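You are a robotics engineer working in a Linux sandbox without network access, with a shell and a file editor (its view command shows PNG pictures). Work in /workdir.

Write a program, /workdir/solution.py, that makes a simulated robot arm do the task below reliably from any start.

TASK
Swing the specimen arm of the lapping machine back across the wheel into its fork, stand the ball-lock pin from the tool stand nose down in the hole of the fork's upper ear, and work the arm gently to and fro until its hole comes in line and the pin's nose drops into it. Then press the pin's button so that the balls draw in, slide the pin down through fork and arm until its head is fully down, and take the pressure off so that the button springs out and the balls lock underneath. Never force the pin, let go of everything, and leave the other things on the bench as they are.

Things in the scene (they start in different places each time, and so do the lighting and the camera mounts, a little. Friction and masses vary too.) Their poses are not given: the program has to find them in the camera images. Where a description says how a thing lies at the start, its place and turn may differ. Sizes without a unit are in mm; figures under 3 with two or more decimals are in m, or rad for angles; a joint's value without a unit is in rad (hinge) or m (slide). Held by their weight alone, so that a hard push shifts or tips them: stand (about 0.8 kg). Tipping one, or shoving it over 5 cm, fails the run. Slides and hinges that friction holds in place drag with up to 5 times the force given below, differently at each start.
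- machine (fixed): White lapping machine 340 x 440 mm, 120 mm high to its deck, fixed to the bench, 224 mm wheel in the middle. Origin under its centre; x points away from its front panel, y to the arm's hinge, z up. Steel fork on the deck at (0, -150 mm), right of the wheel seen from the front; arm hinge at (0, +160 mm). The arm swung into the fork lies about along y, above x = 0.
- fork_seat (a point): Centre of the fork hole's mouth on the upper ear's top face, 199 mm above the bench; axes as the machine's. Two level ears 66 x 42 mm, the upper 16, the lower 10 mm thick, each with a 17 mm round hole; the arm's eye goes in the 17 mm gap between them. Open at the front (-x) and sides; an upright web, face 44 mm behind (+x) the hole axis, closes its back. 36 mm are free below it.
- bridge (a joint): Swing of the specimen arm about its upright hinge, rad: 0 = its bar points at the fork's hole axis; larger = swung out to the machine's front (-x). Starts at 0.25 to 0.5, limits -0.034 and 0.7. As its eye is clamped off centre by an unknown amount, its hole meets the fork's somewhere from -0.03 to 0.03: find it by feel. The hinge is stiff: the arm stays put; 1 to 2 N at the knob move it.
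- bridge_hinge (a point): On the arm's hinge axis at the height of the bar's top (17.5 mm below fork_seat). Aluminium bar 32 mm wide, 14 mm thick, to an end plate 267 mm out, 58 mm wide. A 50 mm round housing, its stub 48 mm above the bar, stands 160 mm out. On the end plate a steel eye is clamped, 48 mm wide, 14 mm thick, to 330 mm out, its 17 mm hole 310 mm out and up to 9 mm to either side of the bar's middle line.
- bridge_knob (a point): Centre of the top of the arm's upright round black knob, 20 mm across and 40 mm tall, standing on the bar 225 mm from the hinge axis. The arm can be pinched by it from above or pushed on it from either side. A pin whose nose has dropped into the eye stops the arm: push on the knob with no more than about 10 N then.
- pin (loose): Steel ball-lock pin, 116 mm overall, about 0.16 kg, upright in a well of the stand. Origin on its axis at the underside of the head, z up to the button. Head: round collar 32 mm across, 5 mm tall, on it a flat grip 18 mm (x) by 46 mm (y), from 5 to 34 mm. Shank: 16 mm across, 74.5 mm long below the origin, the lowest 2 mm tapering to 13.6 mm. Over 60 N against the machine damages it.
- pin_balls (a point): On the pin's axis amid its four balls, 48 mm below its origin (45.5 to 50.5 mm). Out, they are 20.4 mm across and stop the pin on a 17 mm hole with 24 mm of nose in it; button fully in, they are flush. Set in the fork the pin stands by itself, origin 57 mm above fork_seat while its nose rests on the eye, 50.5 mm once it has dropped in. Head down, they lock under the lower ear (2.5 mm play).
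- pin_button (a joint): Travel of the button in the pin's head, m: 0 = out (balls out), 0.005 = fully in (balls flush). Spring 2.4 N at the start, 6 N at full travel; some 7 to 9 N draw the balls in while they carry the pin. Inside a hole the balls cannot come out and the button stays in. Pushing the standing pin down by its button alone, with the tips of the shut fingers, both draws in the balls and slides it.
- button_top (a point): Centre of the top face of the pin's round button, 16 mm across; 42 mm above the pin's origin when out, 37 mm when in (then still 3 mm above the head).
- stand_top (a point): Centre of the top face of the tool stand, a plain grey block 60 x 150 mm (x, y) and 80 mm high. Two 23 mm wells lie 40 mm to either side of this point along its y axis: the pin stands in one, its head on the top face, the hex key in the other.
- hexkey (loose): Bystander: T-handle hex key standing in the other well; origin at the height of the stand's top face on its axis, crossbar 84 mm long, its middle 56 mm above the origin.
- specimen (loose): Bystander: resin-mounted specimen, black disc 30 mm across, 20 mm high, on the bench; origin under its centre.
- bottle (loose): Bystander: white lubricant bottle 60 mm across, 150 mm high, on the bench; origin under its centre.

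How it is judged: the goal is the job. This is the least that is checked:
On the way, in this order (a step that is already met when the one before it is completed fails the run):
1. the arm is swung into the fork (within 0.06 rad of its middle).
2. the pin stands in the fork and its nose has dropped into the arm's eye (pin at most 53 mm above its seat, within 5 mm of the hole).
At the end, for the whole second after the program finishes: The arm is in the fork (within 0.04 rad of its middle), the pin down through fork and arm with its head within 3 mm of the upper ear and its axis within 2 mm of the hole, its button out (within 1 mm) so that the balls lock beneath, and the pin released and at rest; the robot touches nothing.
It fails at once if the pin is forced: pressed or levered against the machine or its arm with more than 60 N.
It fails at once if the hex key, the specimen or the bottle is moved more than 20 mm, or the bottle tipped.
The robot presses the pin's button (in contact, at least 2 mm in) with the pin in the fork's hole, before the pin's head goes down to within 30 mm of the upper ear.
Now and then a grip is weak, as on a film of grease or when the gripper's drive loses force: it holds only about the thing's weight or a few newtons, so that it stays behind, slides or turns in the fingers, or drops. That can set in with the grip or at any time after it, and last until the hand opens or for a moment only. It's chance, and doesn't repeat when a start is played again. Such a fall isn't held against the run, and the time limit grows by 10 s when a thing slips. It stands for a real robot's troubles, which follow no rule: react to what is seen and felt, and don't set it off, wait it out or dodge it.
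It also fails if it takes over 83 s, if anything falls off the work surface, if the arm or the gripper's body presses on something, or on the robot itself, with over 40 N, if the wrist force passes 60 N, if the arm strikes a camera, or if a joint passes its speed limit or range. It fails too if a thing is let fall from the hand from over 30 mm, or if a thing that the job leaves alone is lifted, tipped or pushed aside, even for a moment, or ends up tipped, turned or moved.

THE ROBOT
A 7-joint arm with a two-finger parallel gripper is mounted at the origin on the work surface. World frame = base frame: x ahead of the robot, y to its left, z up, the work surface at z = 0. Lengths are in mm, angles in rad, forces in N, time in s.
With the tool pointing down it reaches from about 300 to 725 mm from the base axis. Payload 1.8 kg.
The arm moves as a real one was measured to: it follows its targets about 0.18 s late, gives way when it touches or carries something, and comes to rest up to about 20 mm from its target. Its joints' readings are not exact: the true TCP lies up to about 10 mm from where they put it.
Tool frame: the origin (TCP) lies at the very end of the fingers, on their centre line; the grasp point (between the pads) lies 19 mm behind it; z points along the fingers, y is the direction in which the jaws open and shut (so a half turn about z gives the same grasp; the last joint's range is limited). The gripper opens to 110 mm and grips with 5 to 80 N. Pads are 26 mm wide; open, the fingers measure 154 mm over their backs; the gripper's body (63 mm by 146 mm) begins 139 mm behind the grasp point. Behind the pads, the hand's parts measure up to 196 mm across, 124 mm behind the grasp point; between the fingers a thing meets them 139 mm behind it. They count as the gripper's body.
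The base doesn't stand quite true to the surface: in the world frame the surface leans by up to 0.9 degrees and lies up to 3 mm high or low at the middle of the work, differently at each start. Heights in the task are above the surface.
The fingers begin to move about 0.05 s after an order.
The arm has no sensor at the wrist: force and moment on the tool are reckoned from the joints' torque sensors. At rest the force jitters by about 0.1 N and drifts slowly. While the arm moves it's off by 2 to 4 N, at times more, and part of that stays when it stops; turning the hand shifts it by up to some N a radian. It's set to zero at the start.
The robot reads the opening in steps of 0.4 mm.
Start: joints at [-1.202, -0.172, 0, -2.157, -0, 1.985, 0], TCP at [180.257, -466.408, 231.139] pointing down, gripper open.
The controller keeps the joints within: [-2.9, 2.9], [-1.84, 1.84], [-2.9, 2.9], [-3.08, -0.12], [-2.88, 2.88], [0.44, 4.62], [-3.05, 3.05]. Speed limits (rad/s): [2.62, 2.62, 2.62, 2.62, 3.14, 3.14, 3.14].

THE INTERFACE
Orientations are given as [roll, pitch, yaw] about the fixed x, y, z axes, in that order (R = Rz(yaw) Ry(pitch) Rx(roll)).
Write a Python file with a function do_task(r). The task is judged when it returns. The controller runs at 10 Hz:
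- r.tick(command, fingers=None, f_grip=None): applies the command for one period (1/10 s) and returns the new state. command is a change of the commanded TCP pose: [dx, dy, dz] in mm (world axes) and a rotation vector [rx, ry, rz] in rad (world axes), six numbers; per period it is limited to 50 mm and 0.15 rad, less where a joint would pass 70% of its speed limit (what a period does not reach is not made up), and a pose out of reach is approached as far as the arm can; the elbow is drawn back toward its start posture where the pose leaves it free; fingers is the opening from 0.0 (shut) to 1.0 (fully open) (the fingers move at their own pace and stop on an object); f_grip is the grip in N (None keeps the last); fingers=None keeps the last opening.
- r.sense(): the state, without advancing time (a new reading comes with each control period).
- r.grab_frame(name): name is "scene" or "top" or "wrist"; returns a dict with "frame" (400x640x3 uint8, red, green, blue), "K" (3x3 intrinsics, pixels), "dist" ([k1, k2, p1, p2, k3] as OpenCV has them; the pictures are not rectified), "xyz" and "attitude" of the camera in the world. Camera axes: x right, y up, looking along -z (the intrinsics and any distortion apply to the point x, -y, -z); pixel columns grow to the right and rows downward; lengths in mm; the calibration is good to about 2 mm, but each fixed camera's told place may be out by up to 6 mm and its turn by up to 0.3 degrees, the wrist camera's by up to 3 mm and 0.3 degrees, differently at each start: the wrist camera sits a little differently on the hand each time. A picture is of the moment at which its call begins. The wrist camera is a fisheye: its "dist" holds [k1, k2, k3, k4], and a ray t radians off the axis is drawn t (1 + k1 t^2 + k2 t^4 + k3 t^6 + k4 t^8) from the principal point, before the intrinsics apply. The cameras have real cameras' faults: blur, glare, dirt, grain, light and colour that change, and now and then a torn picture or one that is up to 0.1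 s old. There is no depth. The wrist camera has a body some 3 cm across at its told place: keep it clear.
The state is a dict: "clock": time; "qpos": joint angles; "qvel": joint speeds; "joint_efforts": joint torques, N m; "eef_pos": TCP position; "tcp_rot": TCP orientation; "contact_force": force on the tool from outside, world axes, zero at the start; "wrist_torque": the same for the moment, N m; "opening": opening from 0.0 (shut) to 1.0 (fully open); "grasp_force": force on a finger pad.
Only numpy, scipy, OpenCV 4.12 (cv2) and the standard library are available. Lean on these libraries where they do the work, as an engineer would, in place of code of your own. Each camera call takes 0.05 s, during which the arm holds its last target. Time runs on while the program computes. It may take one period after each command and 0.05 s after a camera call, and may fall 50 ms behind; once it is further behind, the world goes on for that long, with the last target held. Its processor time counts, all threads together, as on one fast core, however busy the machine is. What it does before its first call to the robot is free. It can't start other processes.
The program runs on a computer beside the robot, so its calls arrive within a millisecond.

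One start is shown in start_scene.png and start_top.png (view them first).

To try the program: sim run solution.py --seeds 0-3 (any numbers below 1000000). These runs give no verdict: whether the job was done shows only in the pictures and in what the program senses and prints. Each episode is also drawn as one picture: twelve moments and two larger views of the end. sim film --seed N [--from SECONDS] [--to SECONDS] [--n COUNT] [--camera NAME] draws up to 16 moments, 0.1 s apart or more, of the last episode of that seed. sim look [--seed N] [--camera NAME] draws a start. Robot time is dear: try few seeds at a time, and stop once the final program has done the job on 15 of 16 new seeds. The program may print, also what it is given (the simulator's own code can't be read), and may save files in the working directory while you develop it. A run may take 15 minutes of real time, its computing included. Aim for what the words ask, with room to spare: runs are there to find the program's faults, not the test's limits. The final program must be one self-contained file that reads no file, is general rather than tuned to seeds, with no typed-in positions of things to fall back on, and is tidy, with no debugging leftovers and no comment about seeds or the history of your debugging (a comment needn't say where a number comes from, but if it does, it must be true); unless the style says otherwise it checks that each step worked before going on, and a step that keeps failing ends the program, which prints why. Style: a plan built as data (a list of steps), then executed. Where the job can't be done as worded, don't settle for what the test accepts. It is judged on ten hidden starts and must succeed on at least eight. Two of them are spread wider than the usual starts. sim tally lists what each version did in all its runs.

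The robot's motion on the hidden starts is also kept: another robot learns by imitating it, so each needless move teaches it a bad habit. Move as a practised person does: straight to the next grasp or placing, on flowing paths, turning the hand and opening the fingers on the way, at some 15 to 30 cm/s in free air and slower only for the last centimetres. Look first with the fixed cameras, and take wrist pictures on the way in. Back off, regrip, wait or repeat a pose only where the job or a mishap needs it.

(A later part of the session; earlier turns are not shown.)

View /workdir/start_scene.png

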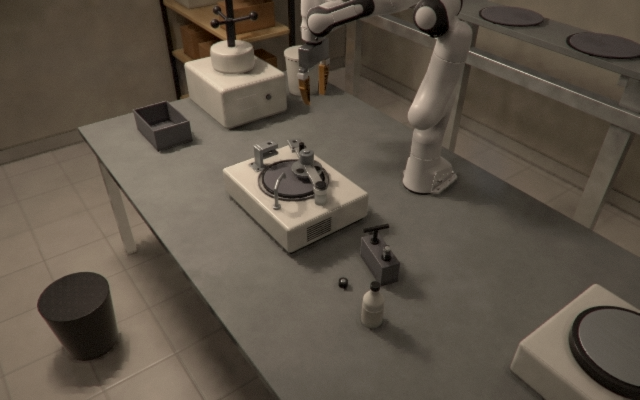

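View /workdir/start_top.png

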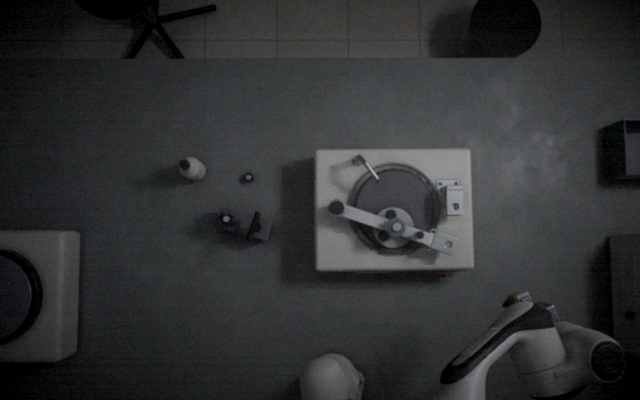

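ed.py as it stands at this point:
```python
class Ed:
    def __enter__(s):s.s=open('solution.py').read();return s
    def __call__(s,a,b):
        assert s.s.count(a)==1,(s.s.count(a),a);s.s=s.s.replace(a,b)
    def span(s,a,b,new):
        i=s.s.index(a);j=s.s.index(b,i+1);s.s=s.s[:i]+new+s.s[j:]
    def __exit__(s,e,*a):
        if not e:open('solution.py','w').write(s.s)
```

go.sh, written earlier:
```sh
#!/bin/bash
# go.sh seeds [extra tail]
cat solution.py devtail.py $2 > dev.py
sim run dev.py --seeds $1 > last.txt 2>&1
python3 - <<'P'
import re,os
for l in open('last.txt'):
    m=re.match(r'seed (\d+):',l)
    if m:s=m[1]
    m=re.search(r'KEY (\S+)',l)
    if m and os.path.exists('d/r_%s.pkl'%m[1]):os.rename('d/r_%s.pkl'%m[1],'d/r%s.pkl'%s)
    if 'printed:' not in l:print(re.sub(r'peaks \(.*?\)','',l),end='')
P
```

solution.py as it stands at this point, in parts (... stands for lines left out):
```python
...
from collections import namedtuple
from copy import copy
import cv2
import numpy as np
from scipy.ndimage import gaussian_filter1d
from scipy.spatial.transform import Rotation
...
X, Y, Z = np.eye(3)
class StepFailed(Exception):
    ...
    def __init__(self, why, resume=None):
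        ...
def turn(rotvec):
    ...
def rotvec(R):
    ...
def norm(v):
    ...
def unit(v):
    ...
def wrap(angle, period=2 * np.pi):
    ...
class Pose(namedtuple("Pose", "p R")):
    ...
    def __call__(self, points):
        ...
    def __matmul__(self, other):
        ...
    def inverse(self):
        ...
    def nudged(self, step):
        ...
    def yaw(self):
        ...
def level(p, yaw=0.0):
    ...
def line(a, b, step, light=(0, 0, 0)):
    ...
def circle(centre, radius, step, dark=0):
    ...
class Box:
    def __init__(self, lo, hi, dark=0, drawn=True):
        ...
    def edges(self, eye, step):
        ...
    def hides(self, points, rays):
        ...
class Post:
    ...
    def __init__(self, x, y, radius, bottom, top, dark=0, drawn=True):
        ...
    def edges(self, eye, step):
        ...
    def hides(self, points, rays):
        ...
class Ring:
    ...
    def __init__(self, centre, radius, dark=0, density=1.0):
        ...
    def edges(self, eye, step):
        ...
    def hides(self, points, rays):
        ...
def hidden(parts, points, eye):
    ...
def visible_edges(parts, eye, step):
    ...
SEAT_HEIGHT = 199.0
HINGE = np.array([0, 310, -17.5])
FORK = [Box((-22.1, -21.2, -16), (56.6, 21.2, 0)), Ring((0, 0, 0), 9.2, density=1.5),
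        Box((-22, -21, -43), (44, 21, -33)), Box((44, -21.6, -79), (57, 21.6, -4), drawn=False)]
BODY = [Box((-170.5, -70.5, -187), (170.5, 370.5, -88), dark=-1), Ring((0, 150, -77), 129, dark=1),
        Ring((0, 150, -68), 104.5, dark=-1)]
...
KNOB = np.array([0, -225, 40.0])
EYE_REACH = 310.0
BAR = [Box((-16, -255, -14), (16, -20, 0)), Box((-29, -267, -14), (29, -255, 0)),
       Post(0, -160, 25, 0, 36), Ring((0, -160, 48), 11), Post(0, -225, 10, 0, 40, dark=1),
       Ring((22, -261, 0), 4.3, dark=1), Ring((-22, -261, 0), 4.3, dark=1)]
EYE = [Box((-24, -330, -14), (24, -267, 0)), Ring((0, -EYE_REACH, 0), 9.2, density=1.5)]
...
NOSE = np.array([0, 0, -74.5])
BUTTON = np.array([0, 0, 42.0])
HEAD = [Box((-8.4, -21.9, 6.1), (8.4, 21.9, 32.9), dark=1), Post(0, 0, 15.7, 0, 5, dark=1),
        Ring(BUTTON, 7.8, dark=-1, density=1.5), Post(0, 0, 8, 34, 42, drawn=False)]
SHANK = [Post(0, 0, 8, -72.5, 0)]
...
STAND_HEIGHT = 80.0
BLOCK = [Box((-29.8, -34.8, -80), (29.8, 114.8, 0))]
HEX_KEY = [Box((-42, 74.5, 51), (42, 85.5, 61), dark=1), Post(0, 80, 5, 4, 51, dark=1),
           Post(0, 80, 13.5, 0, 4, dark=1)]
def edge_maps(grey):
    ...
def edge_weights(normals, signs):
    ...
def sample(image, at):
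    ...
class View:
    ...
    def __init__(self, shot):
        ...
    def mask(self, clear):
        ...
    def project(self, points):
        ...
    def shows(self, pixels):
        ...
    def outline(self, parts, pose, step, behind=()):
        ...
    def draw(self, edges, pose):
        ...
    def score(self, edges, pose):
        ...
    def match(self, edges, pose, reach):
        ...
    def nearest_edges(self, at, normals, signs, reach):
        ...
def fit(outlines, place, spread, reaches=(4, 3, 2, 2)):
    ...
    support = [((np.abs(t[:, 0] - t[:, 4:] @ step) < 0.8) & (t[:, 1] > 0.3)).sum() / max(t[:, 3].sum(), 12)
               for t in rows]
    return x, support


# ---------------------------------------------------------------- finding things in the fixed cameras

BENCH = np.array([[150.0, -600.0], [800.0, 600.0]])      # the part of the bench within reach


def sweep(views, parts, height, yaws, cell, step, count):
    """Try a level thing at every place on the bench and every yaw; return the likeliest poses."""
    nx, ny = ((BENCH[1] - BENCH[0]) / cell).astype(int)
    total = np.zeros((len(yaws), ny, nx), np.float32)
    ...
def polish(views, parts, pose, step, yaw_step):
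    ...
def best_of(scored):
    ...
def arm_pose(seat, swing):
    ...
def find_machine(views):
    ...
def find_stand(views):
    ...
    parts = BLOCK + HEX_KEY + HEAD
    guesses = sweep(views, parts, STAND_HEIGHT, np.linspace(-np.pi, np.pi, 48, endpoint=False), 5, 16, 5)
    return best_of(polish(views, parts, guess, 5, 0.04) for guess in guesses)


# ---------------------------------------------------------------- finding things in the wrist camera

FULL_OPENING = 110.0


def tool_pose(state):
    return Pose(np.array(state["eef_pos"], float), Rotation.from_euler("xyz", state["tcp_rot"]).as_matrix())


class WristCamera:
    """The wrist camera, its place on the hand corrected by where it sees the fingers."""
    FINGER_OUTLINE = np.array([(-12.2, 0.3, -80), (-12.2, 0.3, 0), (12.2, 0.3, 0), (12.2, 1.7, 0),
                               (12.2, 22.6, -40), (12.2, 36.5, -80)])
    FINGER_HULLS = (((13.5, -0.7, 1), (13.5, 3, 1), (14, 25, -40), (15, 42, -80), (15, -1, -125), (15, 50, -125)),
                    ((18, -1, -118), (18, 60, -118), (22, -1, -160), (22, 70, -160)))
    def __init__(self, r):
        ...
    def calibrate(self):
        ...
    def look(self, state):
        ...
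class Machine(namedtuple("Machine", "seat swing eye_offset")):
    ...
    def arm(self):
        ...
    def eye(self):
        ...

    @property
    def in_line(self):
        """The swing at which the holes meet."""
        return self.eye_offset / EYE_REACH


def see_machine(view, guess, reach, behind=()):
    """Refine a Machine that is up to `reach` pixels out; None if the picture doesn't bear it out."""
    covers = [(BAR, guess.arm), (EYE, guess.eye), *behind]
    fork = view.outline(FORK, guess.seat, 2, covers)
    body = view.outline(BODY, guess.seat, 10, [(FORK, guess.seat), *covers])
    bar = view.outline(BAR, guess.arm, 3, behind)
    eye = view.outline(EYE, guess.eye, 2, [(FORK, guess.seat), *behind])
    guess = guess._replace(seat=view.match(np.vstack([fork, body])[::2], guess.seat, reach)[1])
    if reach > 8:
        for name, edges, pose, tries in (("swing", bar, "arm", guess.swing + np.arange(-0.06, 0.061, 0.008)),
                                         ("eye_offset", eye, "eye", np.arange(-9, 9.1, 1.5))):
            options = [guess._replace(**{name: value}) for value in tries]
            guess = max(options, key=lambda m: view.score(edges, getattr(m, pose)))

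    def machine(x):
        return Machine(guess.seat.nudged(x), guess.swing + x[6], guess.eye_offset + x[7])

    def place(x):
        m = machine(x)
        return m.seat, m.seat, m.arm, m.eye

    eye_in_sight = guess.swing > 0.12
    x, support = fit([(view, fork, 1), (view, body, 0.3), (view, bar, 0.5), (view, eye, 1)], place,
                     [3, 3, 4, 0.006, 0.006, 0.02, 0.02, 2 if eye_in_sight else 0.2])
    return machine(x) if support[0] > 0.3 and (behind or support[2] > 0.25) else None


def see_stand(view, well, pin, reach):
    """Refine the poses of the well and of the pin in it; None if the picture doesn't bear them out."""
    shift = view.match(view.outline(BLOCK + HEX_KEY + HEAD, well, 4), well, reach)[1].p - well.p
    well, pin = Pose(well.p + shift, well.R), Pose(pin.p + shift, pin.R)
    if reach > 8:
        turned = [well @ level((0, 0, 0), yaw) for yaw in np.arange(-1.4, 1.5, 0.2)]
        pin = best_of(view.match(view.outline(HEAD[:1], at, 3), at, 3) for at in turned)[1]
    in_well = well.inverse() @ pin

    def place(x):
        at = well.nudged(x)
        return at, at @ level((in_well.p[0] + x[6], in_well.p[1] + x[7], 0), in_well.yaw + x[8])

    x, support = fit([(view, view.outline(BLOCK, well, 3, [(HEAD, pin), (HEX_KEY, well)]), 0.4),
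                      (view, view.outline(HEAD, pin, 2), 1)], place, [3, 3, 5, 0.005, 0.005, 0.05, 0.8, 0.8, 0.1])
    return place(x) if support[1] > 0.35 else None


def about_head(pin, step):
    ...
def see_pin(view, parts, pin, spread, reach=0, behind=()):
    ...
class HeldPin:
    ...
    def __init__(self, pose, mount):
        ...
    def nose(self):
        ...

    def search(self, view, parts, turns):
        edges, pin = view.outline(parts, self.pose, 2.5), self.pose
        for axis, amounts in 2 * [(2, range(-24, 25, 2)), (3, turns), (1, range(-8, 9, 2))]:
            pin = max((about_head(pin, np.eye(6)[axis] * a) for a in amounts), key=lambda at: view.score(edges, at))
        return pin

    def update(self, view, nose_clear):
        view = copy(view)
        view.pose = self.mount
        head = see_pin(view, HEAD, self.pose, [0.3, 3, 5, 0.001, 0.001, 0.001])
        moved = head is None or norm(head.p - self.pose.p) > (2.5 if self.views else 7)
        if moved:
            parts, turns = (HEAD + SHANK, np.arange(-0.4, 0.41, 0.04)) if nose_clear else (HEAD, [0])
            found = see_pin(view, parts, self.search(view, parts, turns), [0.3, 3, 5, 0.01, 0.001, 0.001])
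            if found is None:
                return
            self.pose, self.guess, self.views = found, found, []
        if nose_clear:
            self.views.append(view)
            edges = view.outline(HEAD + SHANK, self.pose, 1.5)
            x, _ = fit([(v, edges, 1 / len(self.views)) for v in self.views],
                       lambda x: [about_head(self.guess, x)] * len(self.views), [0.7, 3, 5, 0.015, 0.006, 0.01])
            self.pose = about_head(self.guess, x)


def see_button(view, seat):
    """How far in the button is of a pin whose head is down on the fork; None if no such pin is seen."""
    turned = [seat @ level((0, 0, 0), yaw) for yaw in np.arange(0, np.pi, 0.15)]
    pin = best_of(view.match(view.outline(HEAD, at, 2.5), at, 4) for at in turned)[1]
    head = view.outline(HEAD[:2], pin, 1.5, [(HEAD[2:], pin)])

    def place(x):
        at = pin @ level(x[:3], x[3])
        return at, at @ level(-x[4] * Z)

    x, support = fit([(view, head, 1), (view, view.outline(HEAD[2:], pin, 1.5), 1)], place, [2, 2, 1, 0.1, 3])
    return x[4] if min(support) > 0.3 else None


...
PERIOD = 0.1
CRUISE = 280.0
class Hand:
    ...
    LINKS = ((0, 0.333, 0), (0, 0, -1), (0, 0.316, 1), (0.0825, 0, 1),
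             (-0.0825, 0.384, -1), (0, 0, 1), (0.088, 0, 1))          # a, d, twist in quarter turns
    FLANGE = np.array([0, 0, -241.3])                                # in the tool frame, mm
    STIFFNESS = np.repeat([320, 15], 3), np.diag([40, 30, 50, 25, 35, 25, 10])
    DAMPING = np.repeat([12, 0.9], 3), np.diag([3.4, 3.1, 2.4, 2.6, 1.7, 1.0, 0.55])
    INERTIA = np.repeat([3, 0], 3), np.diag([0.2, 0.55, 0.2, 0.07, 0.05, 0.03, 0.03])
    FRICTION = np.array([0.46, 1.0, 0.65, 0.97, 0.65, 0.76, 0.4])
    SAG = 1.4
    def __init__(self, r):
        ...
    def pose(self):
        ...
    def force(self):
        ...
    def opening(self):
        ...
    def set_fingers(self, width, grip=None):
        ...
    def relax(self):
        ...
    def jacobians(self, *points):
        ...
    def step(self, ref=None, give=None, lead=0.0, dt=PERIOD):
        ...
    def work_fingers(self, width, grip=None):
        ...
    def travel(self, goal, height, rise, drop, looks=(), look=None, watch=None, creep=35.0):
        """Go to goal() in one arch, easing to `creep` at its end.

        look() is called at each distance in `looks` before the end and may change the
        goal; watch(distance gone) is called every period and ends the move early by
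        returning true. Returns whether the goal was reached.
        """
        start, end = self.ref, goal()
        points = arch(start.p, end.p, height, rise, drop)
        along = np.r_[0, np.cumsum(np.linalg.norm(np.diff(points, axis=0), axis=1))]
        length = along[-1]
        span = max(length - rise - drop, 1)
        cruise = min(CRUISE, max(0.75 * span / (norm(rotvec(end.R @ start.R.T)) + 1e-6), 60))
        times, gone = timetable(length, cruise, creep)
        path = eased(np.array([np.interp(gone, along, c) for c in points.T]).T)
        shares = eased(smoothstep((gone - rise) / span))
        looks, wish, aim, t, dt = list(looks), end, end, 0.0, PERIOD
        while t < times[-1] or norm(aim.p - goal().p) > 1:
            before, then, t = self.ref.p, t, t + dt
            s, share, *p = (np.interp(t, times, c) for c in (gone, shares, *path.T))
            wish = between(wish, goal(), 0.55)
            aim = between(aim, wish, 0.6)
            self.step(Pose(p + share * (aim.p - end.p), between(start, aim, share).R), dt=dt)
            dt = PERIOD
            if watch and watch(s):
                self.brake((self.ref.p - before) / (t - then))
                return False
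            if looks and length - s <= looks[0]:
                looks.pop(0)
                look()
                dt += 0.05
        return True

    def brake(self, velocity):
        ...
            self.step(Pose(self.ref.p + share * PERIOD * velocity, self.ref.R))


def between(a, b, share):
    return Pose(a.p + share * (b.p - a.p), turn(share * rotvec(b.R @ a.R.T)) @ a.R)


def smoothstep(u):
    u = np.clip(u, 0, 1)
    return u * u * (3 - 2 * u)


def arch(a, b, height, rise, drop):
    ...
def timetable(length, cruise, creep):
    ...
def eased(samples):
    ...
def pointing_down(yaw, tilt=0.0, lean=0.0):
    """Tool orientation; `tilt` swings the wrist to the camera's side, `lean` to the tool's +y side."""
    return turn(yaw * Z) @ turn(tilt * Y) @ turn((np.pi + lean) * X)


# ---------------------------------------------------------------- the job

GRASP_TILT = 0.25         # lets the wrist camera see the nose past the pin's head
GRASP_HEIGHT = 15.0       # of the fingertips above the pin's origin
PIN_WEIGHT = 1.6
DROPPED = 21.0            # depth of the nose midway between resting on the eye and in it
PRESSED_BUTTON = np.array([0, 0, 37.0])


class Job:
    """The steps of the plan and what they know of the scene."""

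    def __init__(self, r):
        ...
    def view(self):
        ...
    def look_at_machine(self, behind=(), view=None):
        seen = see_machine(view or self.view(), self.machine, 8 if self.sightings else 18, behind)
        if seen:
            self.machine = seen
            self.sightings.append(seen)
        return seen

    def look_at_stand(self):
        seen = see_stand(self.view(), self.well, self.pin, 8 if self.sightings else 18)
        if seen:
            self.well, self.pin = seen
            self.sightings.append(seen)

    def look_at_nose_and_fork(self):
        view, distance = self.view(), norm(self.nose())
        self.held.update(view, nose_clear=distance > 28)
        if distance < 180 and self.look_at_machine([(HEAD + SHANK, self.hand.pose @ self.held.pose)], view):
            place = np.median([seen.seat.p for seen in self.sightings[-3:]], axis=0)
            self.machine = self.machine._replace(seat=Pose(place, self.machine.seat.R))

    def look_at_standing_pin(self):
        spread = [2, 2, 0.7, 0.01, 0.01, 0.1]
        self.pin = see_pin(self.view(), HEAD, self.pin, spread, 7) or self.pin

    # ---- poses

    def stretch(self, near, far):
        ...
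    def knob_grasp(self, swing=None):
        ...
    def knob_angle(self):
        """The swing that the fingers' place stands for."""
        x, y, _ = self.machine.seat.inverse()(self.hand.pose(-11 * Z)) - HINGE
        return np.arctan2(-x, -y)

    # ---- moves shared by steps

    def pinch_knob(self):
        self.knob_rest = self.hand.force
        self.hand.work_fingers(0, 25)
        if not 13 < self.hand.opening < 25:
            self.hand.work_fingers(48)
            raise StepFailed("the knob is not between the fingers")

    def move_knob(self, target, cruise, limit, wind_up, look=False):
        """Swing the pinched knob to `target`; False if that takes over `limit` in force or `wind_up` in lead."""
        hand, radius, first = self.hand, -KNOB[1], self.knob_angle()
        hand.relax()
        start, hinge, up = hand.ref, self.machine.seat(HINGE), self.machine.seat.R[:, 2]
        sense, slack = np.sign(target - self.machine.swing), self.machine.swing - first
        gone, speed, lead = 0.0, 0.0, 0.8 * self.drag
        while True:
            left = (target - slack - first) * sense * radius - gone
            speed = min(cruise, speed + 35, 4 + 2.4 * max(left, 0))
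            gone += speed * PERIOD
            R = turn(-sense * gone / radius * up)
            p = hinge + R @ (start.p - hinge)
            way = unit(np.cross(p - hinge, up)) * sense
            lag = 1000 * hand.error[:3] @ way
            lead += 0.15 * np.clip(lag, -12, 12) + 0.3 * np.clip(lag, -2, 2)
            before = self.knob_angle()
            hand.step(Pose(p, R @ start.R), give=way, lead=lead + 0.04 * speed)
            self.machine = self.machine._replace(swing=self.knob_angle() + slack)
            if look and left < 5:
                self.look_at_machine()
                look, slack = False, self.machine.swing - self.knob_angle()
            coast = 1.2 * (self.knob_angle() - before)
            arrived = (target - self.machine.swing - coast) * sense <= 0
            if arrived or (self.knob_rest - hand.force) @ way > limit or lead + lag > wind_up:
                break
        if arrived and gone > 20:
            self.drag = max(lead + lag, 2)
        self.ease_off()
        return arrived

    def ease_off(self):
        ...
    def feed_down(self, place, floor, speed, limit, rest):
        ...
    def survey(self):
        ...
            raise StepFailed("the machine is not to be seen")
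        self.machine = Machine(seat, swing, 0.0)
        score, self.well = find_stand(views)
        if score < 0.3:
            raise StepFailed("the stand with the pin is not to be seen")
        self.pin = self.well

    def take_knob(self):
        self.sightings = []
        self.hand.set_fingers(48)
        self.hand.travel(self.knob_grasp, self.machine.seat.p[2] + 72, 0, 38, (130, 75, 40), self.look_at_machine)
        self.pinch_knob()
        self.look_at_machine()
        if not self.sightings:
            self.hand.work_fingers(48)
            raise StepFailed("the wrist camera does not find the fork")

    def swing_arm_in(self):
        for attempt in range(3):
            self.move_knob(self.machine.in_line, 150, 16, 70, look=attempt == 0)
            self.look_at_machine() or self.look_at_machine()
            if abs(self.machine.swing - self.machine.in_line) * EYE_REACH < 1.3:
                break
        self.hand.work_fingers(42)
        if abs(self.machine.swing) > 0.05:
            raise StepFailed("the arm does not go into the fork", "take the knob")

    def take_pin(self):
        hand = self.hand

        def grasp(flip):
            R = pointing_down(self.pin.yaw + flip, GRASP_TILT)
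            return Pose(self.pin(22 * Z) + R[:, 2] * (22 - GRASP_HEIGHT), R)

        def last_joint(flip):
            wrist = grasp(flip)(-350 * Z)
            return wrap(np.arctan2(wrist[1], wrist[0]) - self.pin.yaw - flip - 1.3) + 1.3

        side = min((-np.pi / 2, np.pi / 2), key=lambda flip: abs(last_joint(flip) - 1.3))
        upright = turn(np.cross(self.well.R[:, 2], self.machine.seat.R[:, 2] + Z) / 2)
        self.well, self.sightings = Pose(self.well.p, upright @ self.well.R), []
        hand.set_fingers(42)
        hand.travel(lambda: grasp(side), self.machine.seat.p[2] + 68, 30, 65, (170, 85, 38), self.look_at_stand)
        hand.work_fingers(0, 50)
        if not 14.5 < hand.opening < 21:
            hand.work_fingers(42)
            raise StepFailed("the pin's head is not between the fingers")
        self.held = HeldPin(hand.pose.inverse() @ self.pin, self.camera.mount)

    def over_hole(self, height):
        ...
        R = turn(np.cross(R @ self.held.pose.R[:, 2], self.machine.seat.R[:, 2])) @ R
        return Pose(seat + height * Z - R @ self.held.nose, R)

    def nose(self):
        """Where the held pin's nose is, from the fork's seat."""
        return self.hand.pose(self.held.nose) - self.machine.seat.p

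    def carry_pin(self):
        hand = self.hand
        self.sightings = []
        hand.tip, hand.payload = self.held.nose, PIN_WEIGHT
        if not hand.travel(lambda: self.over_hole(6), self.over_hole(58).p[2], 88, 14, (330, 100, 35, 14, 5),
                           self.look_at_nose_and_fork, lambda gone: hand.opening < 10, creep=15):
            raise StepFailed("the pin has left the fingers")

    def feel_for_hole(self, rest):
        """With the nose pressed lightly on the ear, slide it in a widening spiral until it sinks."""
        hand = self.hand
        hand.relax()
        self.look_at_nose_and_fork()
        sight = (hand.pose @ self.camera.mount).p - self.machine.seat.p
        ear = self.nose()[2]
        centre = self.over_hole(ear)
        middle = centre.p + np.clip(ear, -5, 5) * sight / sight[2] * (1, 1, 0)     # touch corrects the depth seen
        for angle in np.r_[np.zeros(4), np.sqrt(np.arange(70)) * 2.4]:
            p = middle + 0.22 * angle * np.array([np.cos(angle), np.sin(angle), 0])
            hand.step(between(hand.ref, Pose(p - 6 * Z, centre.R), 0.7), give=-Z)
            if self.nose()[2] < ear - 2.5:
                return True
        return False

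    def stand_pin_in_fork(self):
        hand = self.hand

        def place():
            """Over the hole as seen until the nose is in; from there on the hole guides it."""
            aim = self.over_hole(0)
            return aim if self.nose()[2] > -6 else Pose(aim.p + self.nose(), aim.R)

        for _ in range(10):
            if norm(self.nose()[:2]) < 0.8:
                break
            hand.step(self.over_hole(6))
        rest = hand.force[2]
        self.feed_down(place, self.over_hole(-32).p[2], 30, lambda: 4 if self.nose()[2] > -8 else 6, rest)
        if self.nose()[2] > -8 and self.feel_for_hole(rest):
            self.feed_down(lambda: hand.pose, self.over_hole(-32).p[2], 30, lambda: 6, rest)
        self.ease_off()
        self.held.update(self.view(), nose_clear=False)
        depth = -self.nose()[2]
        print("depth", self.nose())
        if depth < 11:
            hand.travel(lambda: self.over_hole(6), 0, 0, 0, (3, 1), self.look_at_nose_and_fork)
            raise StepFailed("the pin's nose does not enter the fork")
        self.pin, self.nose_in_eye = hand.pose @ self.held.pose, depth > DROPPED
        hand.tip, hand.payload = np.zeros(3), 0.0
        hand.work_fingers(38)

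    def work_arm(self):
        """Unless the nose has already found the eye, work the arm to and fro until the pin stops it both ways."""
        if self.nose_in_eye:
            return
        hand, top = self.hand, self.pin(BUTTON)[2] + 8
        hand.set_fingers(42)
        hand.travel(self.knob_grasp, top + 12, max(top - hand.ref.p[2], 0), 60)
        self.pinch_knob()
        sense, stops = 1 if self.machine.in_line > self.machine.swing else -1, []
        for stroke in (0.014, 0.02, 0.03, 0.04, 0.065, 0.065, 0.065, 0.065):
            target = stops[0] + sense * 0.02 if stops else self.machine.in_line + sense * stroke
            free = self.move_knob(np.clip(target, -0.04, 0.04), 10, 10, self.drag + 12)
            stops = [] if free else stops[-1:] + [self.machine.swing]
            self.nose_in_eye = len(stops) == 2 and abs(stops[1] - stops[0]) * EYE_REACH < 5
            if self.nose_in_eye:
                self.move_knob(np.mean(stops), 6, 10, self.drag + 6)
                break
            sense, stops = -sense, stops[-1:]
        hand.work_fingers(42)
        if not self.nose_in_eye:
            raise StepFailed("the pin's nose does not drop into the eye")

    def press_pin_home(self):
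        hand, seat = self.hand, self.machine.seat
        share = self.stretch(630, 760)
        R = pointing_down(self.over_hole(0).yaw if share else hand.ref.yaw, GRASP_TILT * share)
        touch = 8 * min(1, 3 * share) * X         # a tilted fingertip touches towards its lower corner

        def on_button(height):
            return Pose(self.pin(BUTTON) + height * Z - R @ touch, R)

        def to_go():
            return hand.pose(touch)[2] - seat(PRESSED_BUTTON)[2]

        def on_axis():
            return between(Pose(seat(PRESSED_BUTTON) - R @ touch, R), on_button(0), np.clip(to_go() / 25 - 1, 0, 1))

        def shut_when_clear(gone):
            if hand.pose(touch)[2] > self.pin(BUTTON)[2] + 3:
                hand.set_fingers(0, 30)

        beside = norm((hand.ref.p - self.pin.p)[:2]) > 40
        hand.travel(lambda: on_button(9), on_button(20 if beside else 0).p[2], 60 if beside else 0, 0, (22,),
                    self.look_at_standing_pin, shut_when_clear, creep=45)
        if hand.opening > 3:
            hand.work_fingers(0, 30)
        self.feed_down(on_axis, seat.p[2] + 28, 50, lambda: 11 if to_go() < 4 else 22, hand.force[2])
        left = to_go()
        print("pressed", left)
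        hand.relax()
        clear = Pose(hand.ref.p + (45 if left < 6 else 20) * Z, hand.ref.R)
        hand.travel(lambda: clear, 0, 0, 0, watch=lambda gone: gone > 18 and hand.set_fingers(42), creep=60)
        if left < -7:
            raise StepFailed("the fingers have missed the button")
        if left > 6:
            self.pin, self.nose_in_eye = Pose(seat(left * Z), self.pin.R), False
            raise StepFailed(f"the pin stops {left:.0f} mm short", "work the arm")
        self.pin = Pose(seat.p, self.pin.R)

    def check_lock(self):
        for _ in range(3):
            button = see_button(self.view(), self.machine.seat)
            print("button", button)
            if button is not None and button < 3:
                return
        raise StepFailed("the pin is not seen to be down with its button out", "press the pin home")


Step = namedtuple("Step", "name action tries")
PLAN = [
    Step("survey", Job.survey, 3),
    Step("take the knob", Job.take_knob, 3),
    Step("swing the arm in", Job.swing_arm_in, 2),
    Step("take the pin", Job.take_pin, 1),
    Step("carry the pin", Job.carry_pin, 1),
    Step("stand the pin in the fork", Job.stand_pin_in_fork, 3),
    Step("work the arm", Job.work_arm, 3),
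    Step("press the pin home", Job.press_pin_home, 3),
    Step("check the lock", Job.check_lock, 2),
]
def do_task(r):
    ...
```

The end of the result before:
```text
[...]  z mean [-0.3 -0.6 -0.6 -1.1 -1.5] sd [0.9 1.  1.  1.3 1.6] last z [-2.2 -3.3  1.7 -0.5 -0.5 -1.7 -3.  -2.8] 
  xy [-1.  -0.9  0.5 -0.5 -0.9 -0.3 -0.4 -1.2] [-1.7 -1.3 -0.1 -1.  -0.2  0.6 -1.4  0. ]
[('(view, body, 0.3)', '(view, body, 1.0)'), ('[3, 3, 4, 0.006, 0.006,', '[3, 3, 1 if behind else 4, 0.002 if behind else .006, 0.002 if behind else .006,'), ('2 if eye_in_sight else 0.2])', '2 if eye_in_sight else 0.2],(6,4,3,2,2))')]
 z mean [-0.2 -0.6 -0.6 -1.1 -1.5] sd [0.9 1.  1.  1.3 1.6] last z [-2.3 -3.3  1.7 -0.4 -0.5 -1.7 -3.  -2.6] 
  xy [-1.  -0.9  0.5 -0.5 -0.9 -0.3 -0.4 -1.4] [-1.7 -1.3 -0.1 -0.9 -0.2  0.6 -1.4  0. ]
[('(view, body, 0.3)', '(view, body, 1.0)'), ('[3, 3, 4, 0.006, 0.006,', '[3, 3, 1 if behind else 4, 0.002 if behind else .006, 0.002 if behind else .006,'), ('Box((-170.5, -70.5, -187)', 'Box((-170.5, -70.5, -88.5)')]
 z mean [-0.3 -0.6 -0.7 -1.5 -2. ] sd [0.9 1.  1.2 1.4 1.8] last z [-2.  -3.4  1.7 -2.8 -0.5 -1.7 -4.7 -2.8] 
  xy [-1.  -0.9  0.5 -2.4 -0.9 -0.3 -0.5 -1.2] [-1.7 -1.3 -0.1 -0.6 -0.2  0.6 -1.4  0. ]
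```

```bash
cd /workdir; python3 - <<'E'
from ed import Ed
with Ed() as e:
    e("[[150.0, -600.0], [800.0, 600.0]]","[[150.0, -600.0], [830.0, 680.0]]")
    e("FULL_OPENING = 110.0\n","FULL_OPENING = 110.0\nSEARCH = 20               # pixels by which a thing may be away from where it is expected\n")
    e.span("def see_machine","    covers =",'''def see_machine(view, guess, first=False, behind=()):
    """Refine a Machine; None if the picture doesn't bear it out.

    Seen past the held pin (`behind`), little of it shows, so its height and lean are nearly kept.
    """
''')
    e('''guess.seat, reach)[1])
    if reach > 8:''','''guess.seat, SEARCH)[1])
    if first:''')
    e.span("    eye_in_sight =","    return machine(x)",'''    height, lean = (0.7, 0.002) if behind else (4, 0.006)
    offset = 2 if guess.swing > 0.12 else 0.2
    x, support = fit([(view, fork, 1), (view, body, 1), (view, bar, 0.5), (view, eye, 1)], place,
                     [3, 3, height, lean, lean, 0.02, 0.02, offset])
''')
    e("def see_stand(view, well, pin, reach)","def see_stand(view, well, pin, first)");e("well, 4), well, reach)","well, 4), well, SEARCH)");e("    if reach > 8:\n        turned","    if first:\n        turned")
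    e("self.machine, 8 if self.sightings else 18, behind","self.machine, not (self.sightings or behind), behind")
    e.span("    def look_at_stand","    def look_at_nose",'''    def look_at_stand(self):
        seen = see_stand(self.view(), self.well, self.pin, not self.sightings)
        if seen:
            self.well, pin = seen
            self.sightings.append(pin)
            height = max(at.p[2] for at in self.sightings[-2:])      # a late picture makes it look too low
            self.pin = Pose(np.r_[pin.p[:2], height], pin.R)
        return seen

''')
    e("GRASP_HEIGHT = 15.0 ","GRASP_HEIGHT = 16.5 ");e("PIN_WEIGHT = 1.6\n","PIN_WEIGHT = 1.6\nPIN_GRIP = 50.0\n")
    # yaw
    e.span("        cruise = min(CRUISE","        times, gone",'''        spin = unwound_yaw(end) - unwound_yaw(start)
        angle = max(abs(spin), norm(rotvec(end.R @ start.R.T)), 1e-6)
        cruise = np.clip(0.75 * span / angle, 60, CRUISE)
''')
    e("            self.step(Pose(p + share * (aim.p - end.p), between(start, aim, share).R), dt=dt)","            R = turn(share * spin * Z) @ between(start, level((0, 0, 0), -spin) @ aim, share).R\n            self.step(Pose(p + share * (aim.p - end.p), R), dt=dt)")
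    e("def smoothstep",'''def unwound_yaw(tool):
    """The tool's yaw, counted so that turning between two of them stays within the last joint's range."""
    middle = np.arctan2(tool.p[1], tool.p[0]) - 1
    return middle + wrap(tool.yaw - middle)


def smoothstep''')
    # knob
    e.span("            if look and left < 5","            arrived =",'''            coast = 1.2 * np.clip(self.knob_angle() - before, -0.8 / radius, 0.8 / radius)
            if look and left < 4:
                self.look_at_machine()
                look, slack = False, self.machine.swing - self.knob_angle()
''')
    e("            self.move_knob(self.machine.in_line, 150, 16, 70, look=attempt == 0)","            short = np.sign(self.machine.swing - self.machine.in_line) * 0.8 / EYE_REACH      # it runs on a little\n            self.move_knob(self.machine.in_line + short, 150, 16, 70, look=attempt == 0)")
    e("* EYE_REACH < 1.3","* EYE_REACH < 1.6")
    e("self.move_knob(np.mean(stops), 6, 10, self.drag + 6)","self.move_knob(0.35 * stops[0] + 0.65 * stops[1], 6, 10, self.drag + 4)      # leave the pin slack")
    e("    def pinch_knob",'''    def reach_for(self, thing, goal, height, rise, drop, looks=(), look=None):
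        """Travel to a grasp with the fingers open, and back out if they land on something."""
        hand, rest = self.hand, self.hand.force[2]
        hand.set_fingers(OPEN)
        if not hand.travel(goal, height, rise, drop, looks, look, lambda gone: hand.force[2] - rest > 9):
            hand.relax()
            above = Pose(hand.ref.p + 35 * Z, hand.ref.R)
            hand.travel(lambda: above, 0, 0, 0)
            raise StepFailed(f"the fingers landed on something on the way to {thing}")

    def is_over(self, point):
        return norm((self.hand.ref.p - point)[:2]) < 40

    def pinch_knob''')
    e("PIN_GRIP = 50.0\n","PIN_GRIP = 50.0\nOPEN = 42.0               # opening that clears the knob and the pin's head\n")
    e.span("    def take_knob","    def swing_arm_in",'''    def take_knob(self):
        self.sightings = []
        if self.is_over(self.knob_grasp().p):
            self.look_at_machine()
            self.reach_for("the knob", self.knob_grasp, 0, 0, 0)
        else:
            self.reach_for("the knob", self.knob_grasp, self.machine.seat.p[2] + 72, 0, 38,
                           (130, 75, 40), self.look_at_machine)
        self.pinch_knob()
        if not (self.look_at_machine() or self.look_at_machine()):
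            self.hand.work_fingers(OPEN)
            raise StepFailed("the wrist camera does not find the fork and the arm")

''')
    e.span("        hand.set_fingers(42)\n        hand.travel(lambda: grasp(side)","        if not 14.5",'''        if self.is_over(self.pin.p):
            if not (self.look_at_stand() or self.look_at_stand()):
                raise StepFailed("the pin is not to be seen in its well")
            above = hand.ref.p[2] - grasp(side).p[2]
            self.reach_for("the pin", lambda: grasp(side), 0, 0, max(above / 2, 0),
                           (38,) if above > 60 else (), self.look_at_stand)
        else:
            self.reach_for("the pin", lambda: grasp(side), self.machine.seat.p[2] + 68, 30, 65,
                           (170, 85, 38), self.look_at_stand)
        hand.work_fingers(0, PIN_GRIP)
''')
    e.span("    def carry_pin","    def feel_for_hole",'''    def carry_pin(self):
        hand, start, rest = self.hand, self.hand.ref, self.hand.force[2]

        def grip_fails(gone):
            weak = hand.state["grasp_force"] < 0.8 * PIN_GRIP
            if weak:
                hand.set_fingers(0, 80)
            return hand.opening < 10 or weak and gone < 25

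        self.sightings = []
        hand.tip, hand.payload = self.held.nose, PIN_WEIGHT
        if hand.travel(lambda: self.over_hole(6), self.over_hole(58).p[2], 88, 14, (330, 100, 35, 14, 5),
                       self.look_at_nose_and_fork, grip_fails, creep=15):
            return
        if hand.opening > 10:
            self.feed_down(lambda: start, start.p[2] + 4, 50, lambda: 5, rest)
        self.release_pin()
        raise StepFailed("the grip on the pin gave way", "take the pin")

    def release_pin(self):
        self.hand.tip, self.hand.payload = np.zeros(3), 0.0
        self.hand.relax()
        self.hand.work_fingers(OPEN)

''')
    e("def feel_for_hole(self, rest)","def feel_for_hole(self)");e("self.feel_for_hole(rest)","self.feel_for_hole()")
    e("p - 6 * Z","p - 8 * Z");e("< ear - 2.5","< ear - 2")
    e("    def update(self, view, nose_clear):\n",'    def update(self, view, nose_clear):\n        """Take in a picture; False if the pin is not found in it."""\n')
    e("            if found is None:\n                return\n","            if found is None:\n                return False\n")
    e("            self.pose = about_head(self.guess, x)\n","            self.pose = about_head(self.guess, x)\n        return True\n")
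    e.span("        self.held.update(self.view(), nose_clear=False)","    def work_arm",'''        seen = any(self.held.update(self.view(), nose_clear=False) for _ in range(2))
        depth = -self.nose()[2]
        print("depth", self.nose(), self.held.nose)
        if not seen or depth < 13 or norm(self.nose()[:2]) > 8:
            hand.travel(lambda: self.over_hole(35), 0, max(depth, 0) + 5, 0)
            self.look_at_nose_and_fork()
            hand.tip = self.held.nose
            hand.travel(lambda: self.over_hole(6), 0, 0, 8, (14, 5), self.look_at_nose_and_fork, creep=15)
            raise StepFailed("the pin's nose does not enter the fork")
        self.pin, self.nose_in_eye = hand.pose @ self.held.pose, depth > DROPPED
        self.release_pin()

''')
    e('''        hand.set_fingers(42)
        hand.travel(self.knob_grasp, top + 12, max(top - hand.ref.p[2], 0), 60)
''','''        if self.is_over(self.knob_grasp().p):
            self.reach_for("the knob", self.knob_grasp, 0, 0, 0)
        else:
            self.reach_for("the knob", self.knob_grasp, top + 12, max(top - hand.ref.p[2], 0), 60)
''')
    e("beside = norm((hand.ref.p - self.pin.p)[:2]) > 40","beside = not self.is_over(self.pin.p)")
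    e('''        if hand.opening > 3:
            hand.work_fingers(0, 30)
''','''        hand.set_fingers(0, 30)
        for _ in range(5):
            if hand.opening > 32:
                hand.step()
''')
    e("11 if to_go() < 4 else 22","11 if to_go() < 5 else 18");e("45 if left < 6","45 if left < 8");e("if left > 6:","if left >= 8:")
    for a in("work_fingers(42)","work_fingers(48)"):e.s=e.s.replace(a,"work_fingers(OPEN)")
    e("set_fingers(42)","set_fingers(OPEN)")
E
cat >> devtail.py <<'E'
        if _LOG['fits']:
            print('miss',np.round([((F['P'][3][0]+F['P'][3][1]@[0,-310,0]-F['P'][0][0])@F['P'][0][1])[0] for F in _LOG['fits'] if F['who']=='see_machine'][4:11],1),'minsup',np.round([min([F['sup'][k] for F in _LOG['fits'] if F['who']==w] or [9]) for w,k in(('calibrate',0),('see_machine',0),('see_stand',1),('see_pin',0),('see_button',0))],2),'q7',np.round([f(t[0]['qpos'][6] for t in _LOG['ticks']) for f in(min,max)],2),'q4',round(max(t[0]['qpos'][3] for t in _LOG['ticks']),2),'grip',round(min([t[0]['grasp_force'] for t in _LOG['ticks'] if t[4][:5]=='carry'] or [0])))
E
./go.sh 11-22
```

```text
seed 11: ran (21.34 s, 0.64 s of it while the program computed)
  : {'wrist_N': 12.85, 'joint_speed': 0.36}
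    depth [  0.9   -0.3  -22.85] [18.99  0.03 89.98]
    pressed 0.49939036198111353
    button 0.028014494597917206
    The pin is home and locked.
    KEY 360.525 survey@0.0 take@0.0 swing@4.2 take@6.1 carry@9.9 stand@14.3 work@16.3 press@16.3 check@20.0
    miss [-4.1 -0.1 -1.3 -0.8 -0.7 -0.7] minsup [0.94 0.5  0.16 0.66 0.72] q7 [-0.    2.52] q4 -1.3 grip 50
seed 12: ran (22.38 s, 0.58 s of it while the program computed)
  : {'wrist_N': 13.13, 'joint_speed': 0.42}
    depth [  0.7   -0.41 -22.74] [20.52 -0.61 90.38]
    pressed 0.3942445235985872
    button -1.0166348493245057
    The pin is home and locked.
    KEY 366.748 survey@0.0 take@0.0 swing@3.7 take@6.4 carry@10.7 stand@15.4 work@17.4 press@17.4 check@21.0
    miss [-7.5 -0.1 -0.7 -0.1 -0.5 -0.5] minsup [0.82 0.58 0.66 0.67 0.68] q7 [-0.    1.85] q4 -1.6 grip 50
seed 13: ran (22.48 s, 0.58 s of it while the program computed)
  : {'wrist_N': 12.41, 'joint_speed': 0.35}
    depth [  0.9   -0.55 -23.35] [20.74 -0.34 89.06]
    pressed -0.8043101360095477
    button -0.6542108860739642
    The pin is home and locked.
    KEY 411.536 survey@0.0 take@0.0 swing@4.0 take@6.1 carry@10.6 stand@15.4 work@17.5 press@17.5 check@21.1
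    miss [-5.9 -0.4 -1.1 -1.1 -1.1 -1.1] minsup [0.96 0.66 0.64 0.73 0.61] q7 [-0.    2.46] q4 -1.29 grip 50
seed 14: ran (22.8 s, 0.6 s of it while the program computed)
  : {'wrist_N': 13.0, 'joint_speed': 0.32}
    depth [  1.12   0.13 -22.7 ] [22.63 -0.05 88.64]
    pressed -0.6085727312725169
    button -1.350220098822461
    The pin is home and locked.
    KEY 383.019 survey@0.0 take@0.0 swing@4.5 take@7.3 carry@11.3 stand@15.7 work@17.7 press@17.7 check@21.4
    miss [-8.2 -0.2  0.1  0.1  0.4  0.5] minsup [0.68 0.52 0.69 0.7  0.68] q7 [-0.   2.5] q4 -1.11 grip 50
seed 15: ran (22.69 s, 0.49 s of it while the program computed)
  : {'wrist_N': 15.2, 'joint_speed': 0.41}
    depth [  0.33   0.17 -23.12] [19.03  0.11 91.93]
    pressed -0.1891124367696193
    button -0.36828545288509534
    The pin is home and locked.
    KEY 366.119 survey@0.0 take@0.0 swing@3.8 take@6.7 carry@10.9 stand@15.5 work@17.6 press@17.6 check@21.3
    miss [-7.8 -0.8  0.6  3.4 -0.1  1.4] minsup [0.64 0.48 0.71 0.67 0.63] q7 [-0.    2.02] q4 -1.6 grip 50
seed 16: ran (23.14 s, 0.54 s of it while the program computed)
  : {'wrist_N': 14.31, 'joint_speed': 0.35}
    depth [  0.44   0.23 -22.46] [20.98 -0.02 88.08]
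    pressed -0.9784606112463052
    button 0.01383554623662702
    The pin is home and locked.
    KEY 377.696 survey@0.0 take@0.0 swing@4.4 take@7.3 carry@11.4 stand@16.1 work@18.0 press@18.0 check@21.8
    miss [-7.5 -0.2 -0.3 -0.4 -0.4 -0.2] minsup [0.91 0.57 0.72 0.72 0.61] q7 [-0.    2.44] q4 -1.29 grip 50
seed 17: ran (23.67 s, 0.62 s of it while the program computed)
  : {'wrist_N': 14.25, 'joint_speed': 0.37}
    depth [  1.73   1.18 -25.49] [20.2  -0.42 89.68]
    pressed -0.11636492619044247
    button -2.2686617683901122
    The pin is home and locked.
    KEY 395.723 survey@0.0 take@0.0 swing@4.0 take@6.6 carry@10.9 stand@15.8 work@18.7 press@18.7 check@22.3
    miss [-7.1  0.1  0.3  0.2  0.2  0.4  0.4] minsup [0.9  0.51 0.64 0.75 0.71] q7 [0.   2.21] q4 -1.59 grip 50
seed 18: ran (23.75 s, 0.55 s of it while the program computed)
  : {'wrist_N': 13.23, 'joint_speed': 0.41}
    depth [  1.72  -0.12 -22.83] [21.55 -0.13 86.76]
    pressed -0.5902010355794403
    button 0.08398037680227205
    The pin is home and locked.
    KEY 363.459 survey@0.0 take@0.0 swing@4.2 take@7.0 carry@11.6 stand@16.5 work@18.6 press@18.6 check@22.4
    miss [-7.1 -0.6  0.3  0.7  0.3  0.7] minsup [0.96 0.64 0.69 0.61 0.56] q7 [-0.    2.51] q4 -1.3 grip 50
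seed 19: ran (22.52 s, 0.68 s of it while the program computed)
  : {'wrist_N': 15.12, 'joint_speed': 0.35}
    depth [  1.57   0.86 -24.12] [21.29 -0.6  89.68]
    pressed -1.1587887339864835
    button -0.07199356281484887
    The pin is home and locked.
    KEY 382.853 survey@0.0 take@0.0 swing@4.7 take@7.3 carry@11.0 stand@15.0 work@17.5 press@17.5 check@21.2
    miss [-7.8  0.3 -0.3 -0.2  0.1  0.2  0.3] minsup [0.88 0.5  0.67 0.7  0.59] q7 [-0.    2.19] q4 -1.33 grip 50
seed 20: ran (13.67 s, 0.57 s of it while the program computed)
  : {'wrist_N': 7.4, 'joint_speed': 0.44}
    carry the pin: the grip on the pin gave way
    Giving up: 'carry the pin' keeps failing.
    KEY 380.941 survey@0.0 take@0.0 swing@4.2 take@6.3 carry@10.3
    miss [-4.2 -1.3] minsup [0.98 0.6  0.67 9.   9.  ] q7 [-0.    2.65] q4 -1.66 grip 0
seed 21: ran (22.87 s, 0.57 s of it while the program computed)
  : {'wrist_N': 13.73, 'joint_speed': 0.4}
    depth [  0.69  -1.12 -22.26] [20.43  0.97 92.26]
    pressed -2.216861553862998
    button -0.22691399003356486
    The pin is home and locked.
    KEY 416.422 survey@0.0 take@0.0 swing@4.1 take@6.7 carry@11.1 stand@15.8 work@17.9 press@17.9 check@21.5
    miss [-7.2 -0.6 -0.5  1.   0.5  1.6] minsup [0.85 0.47 0.61 0.59 0.65] q7 [-0.    2.18] q4 -1.32 grip 50
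seed 22: ran (22.11 s, 0.61 s of it while the program computed)
  : {'wrist_N': 14.54, 'joint_speed': 0.33}
    depth [  1.3    0.05 -24.98] [20.16  0.37 88.07]
    pressed -1.709227749192081
    button -1.548279072070415
    The pin is home and locked.
    KEY 377.274 survey@0.0 take@0.0 swing@4.3 take@6.9 carry@10.6 stand@14.9 work@17.0 press@17.0 check@20.8
    miss [-6.7 -0.7 -0.4 -0.7 -0.6 -0.6] minsup [0.91 0.57 0.59 0.6  0.71] q7 [-0.    2.53] q4 -1.31 grip 50
12 run
```

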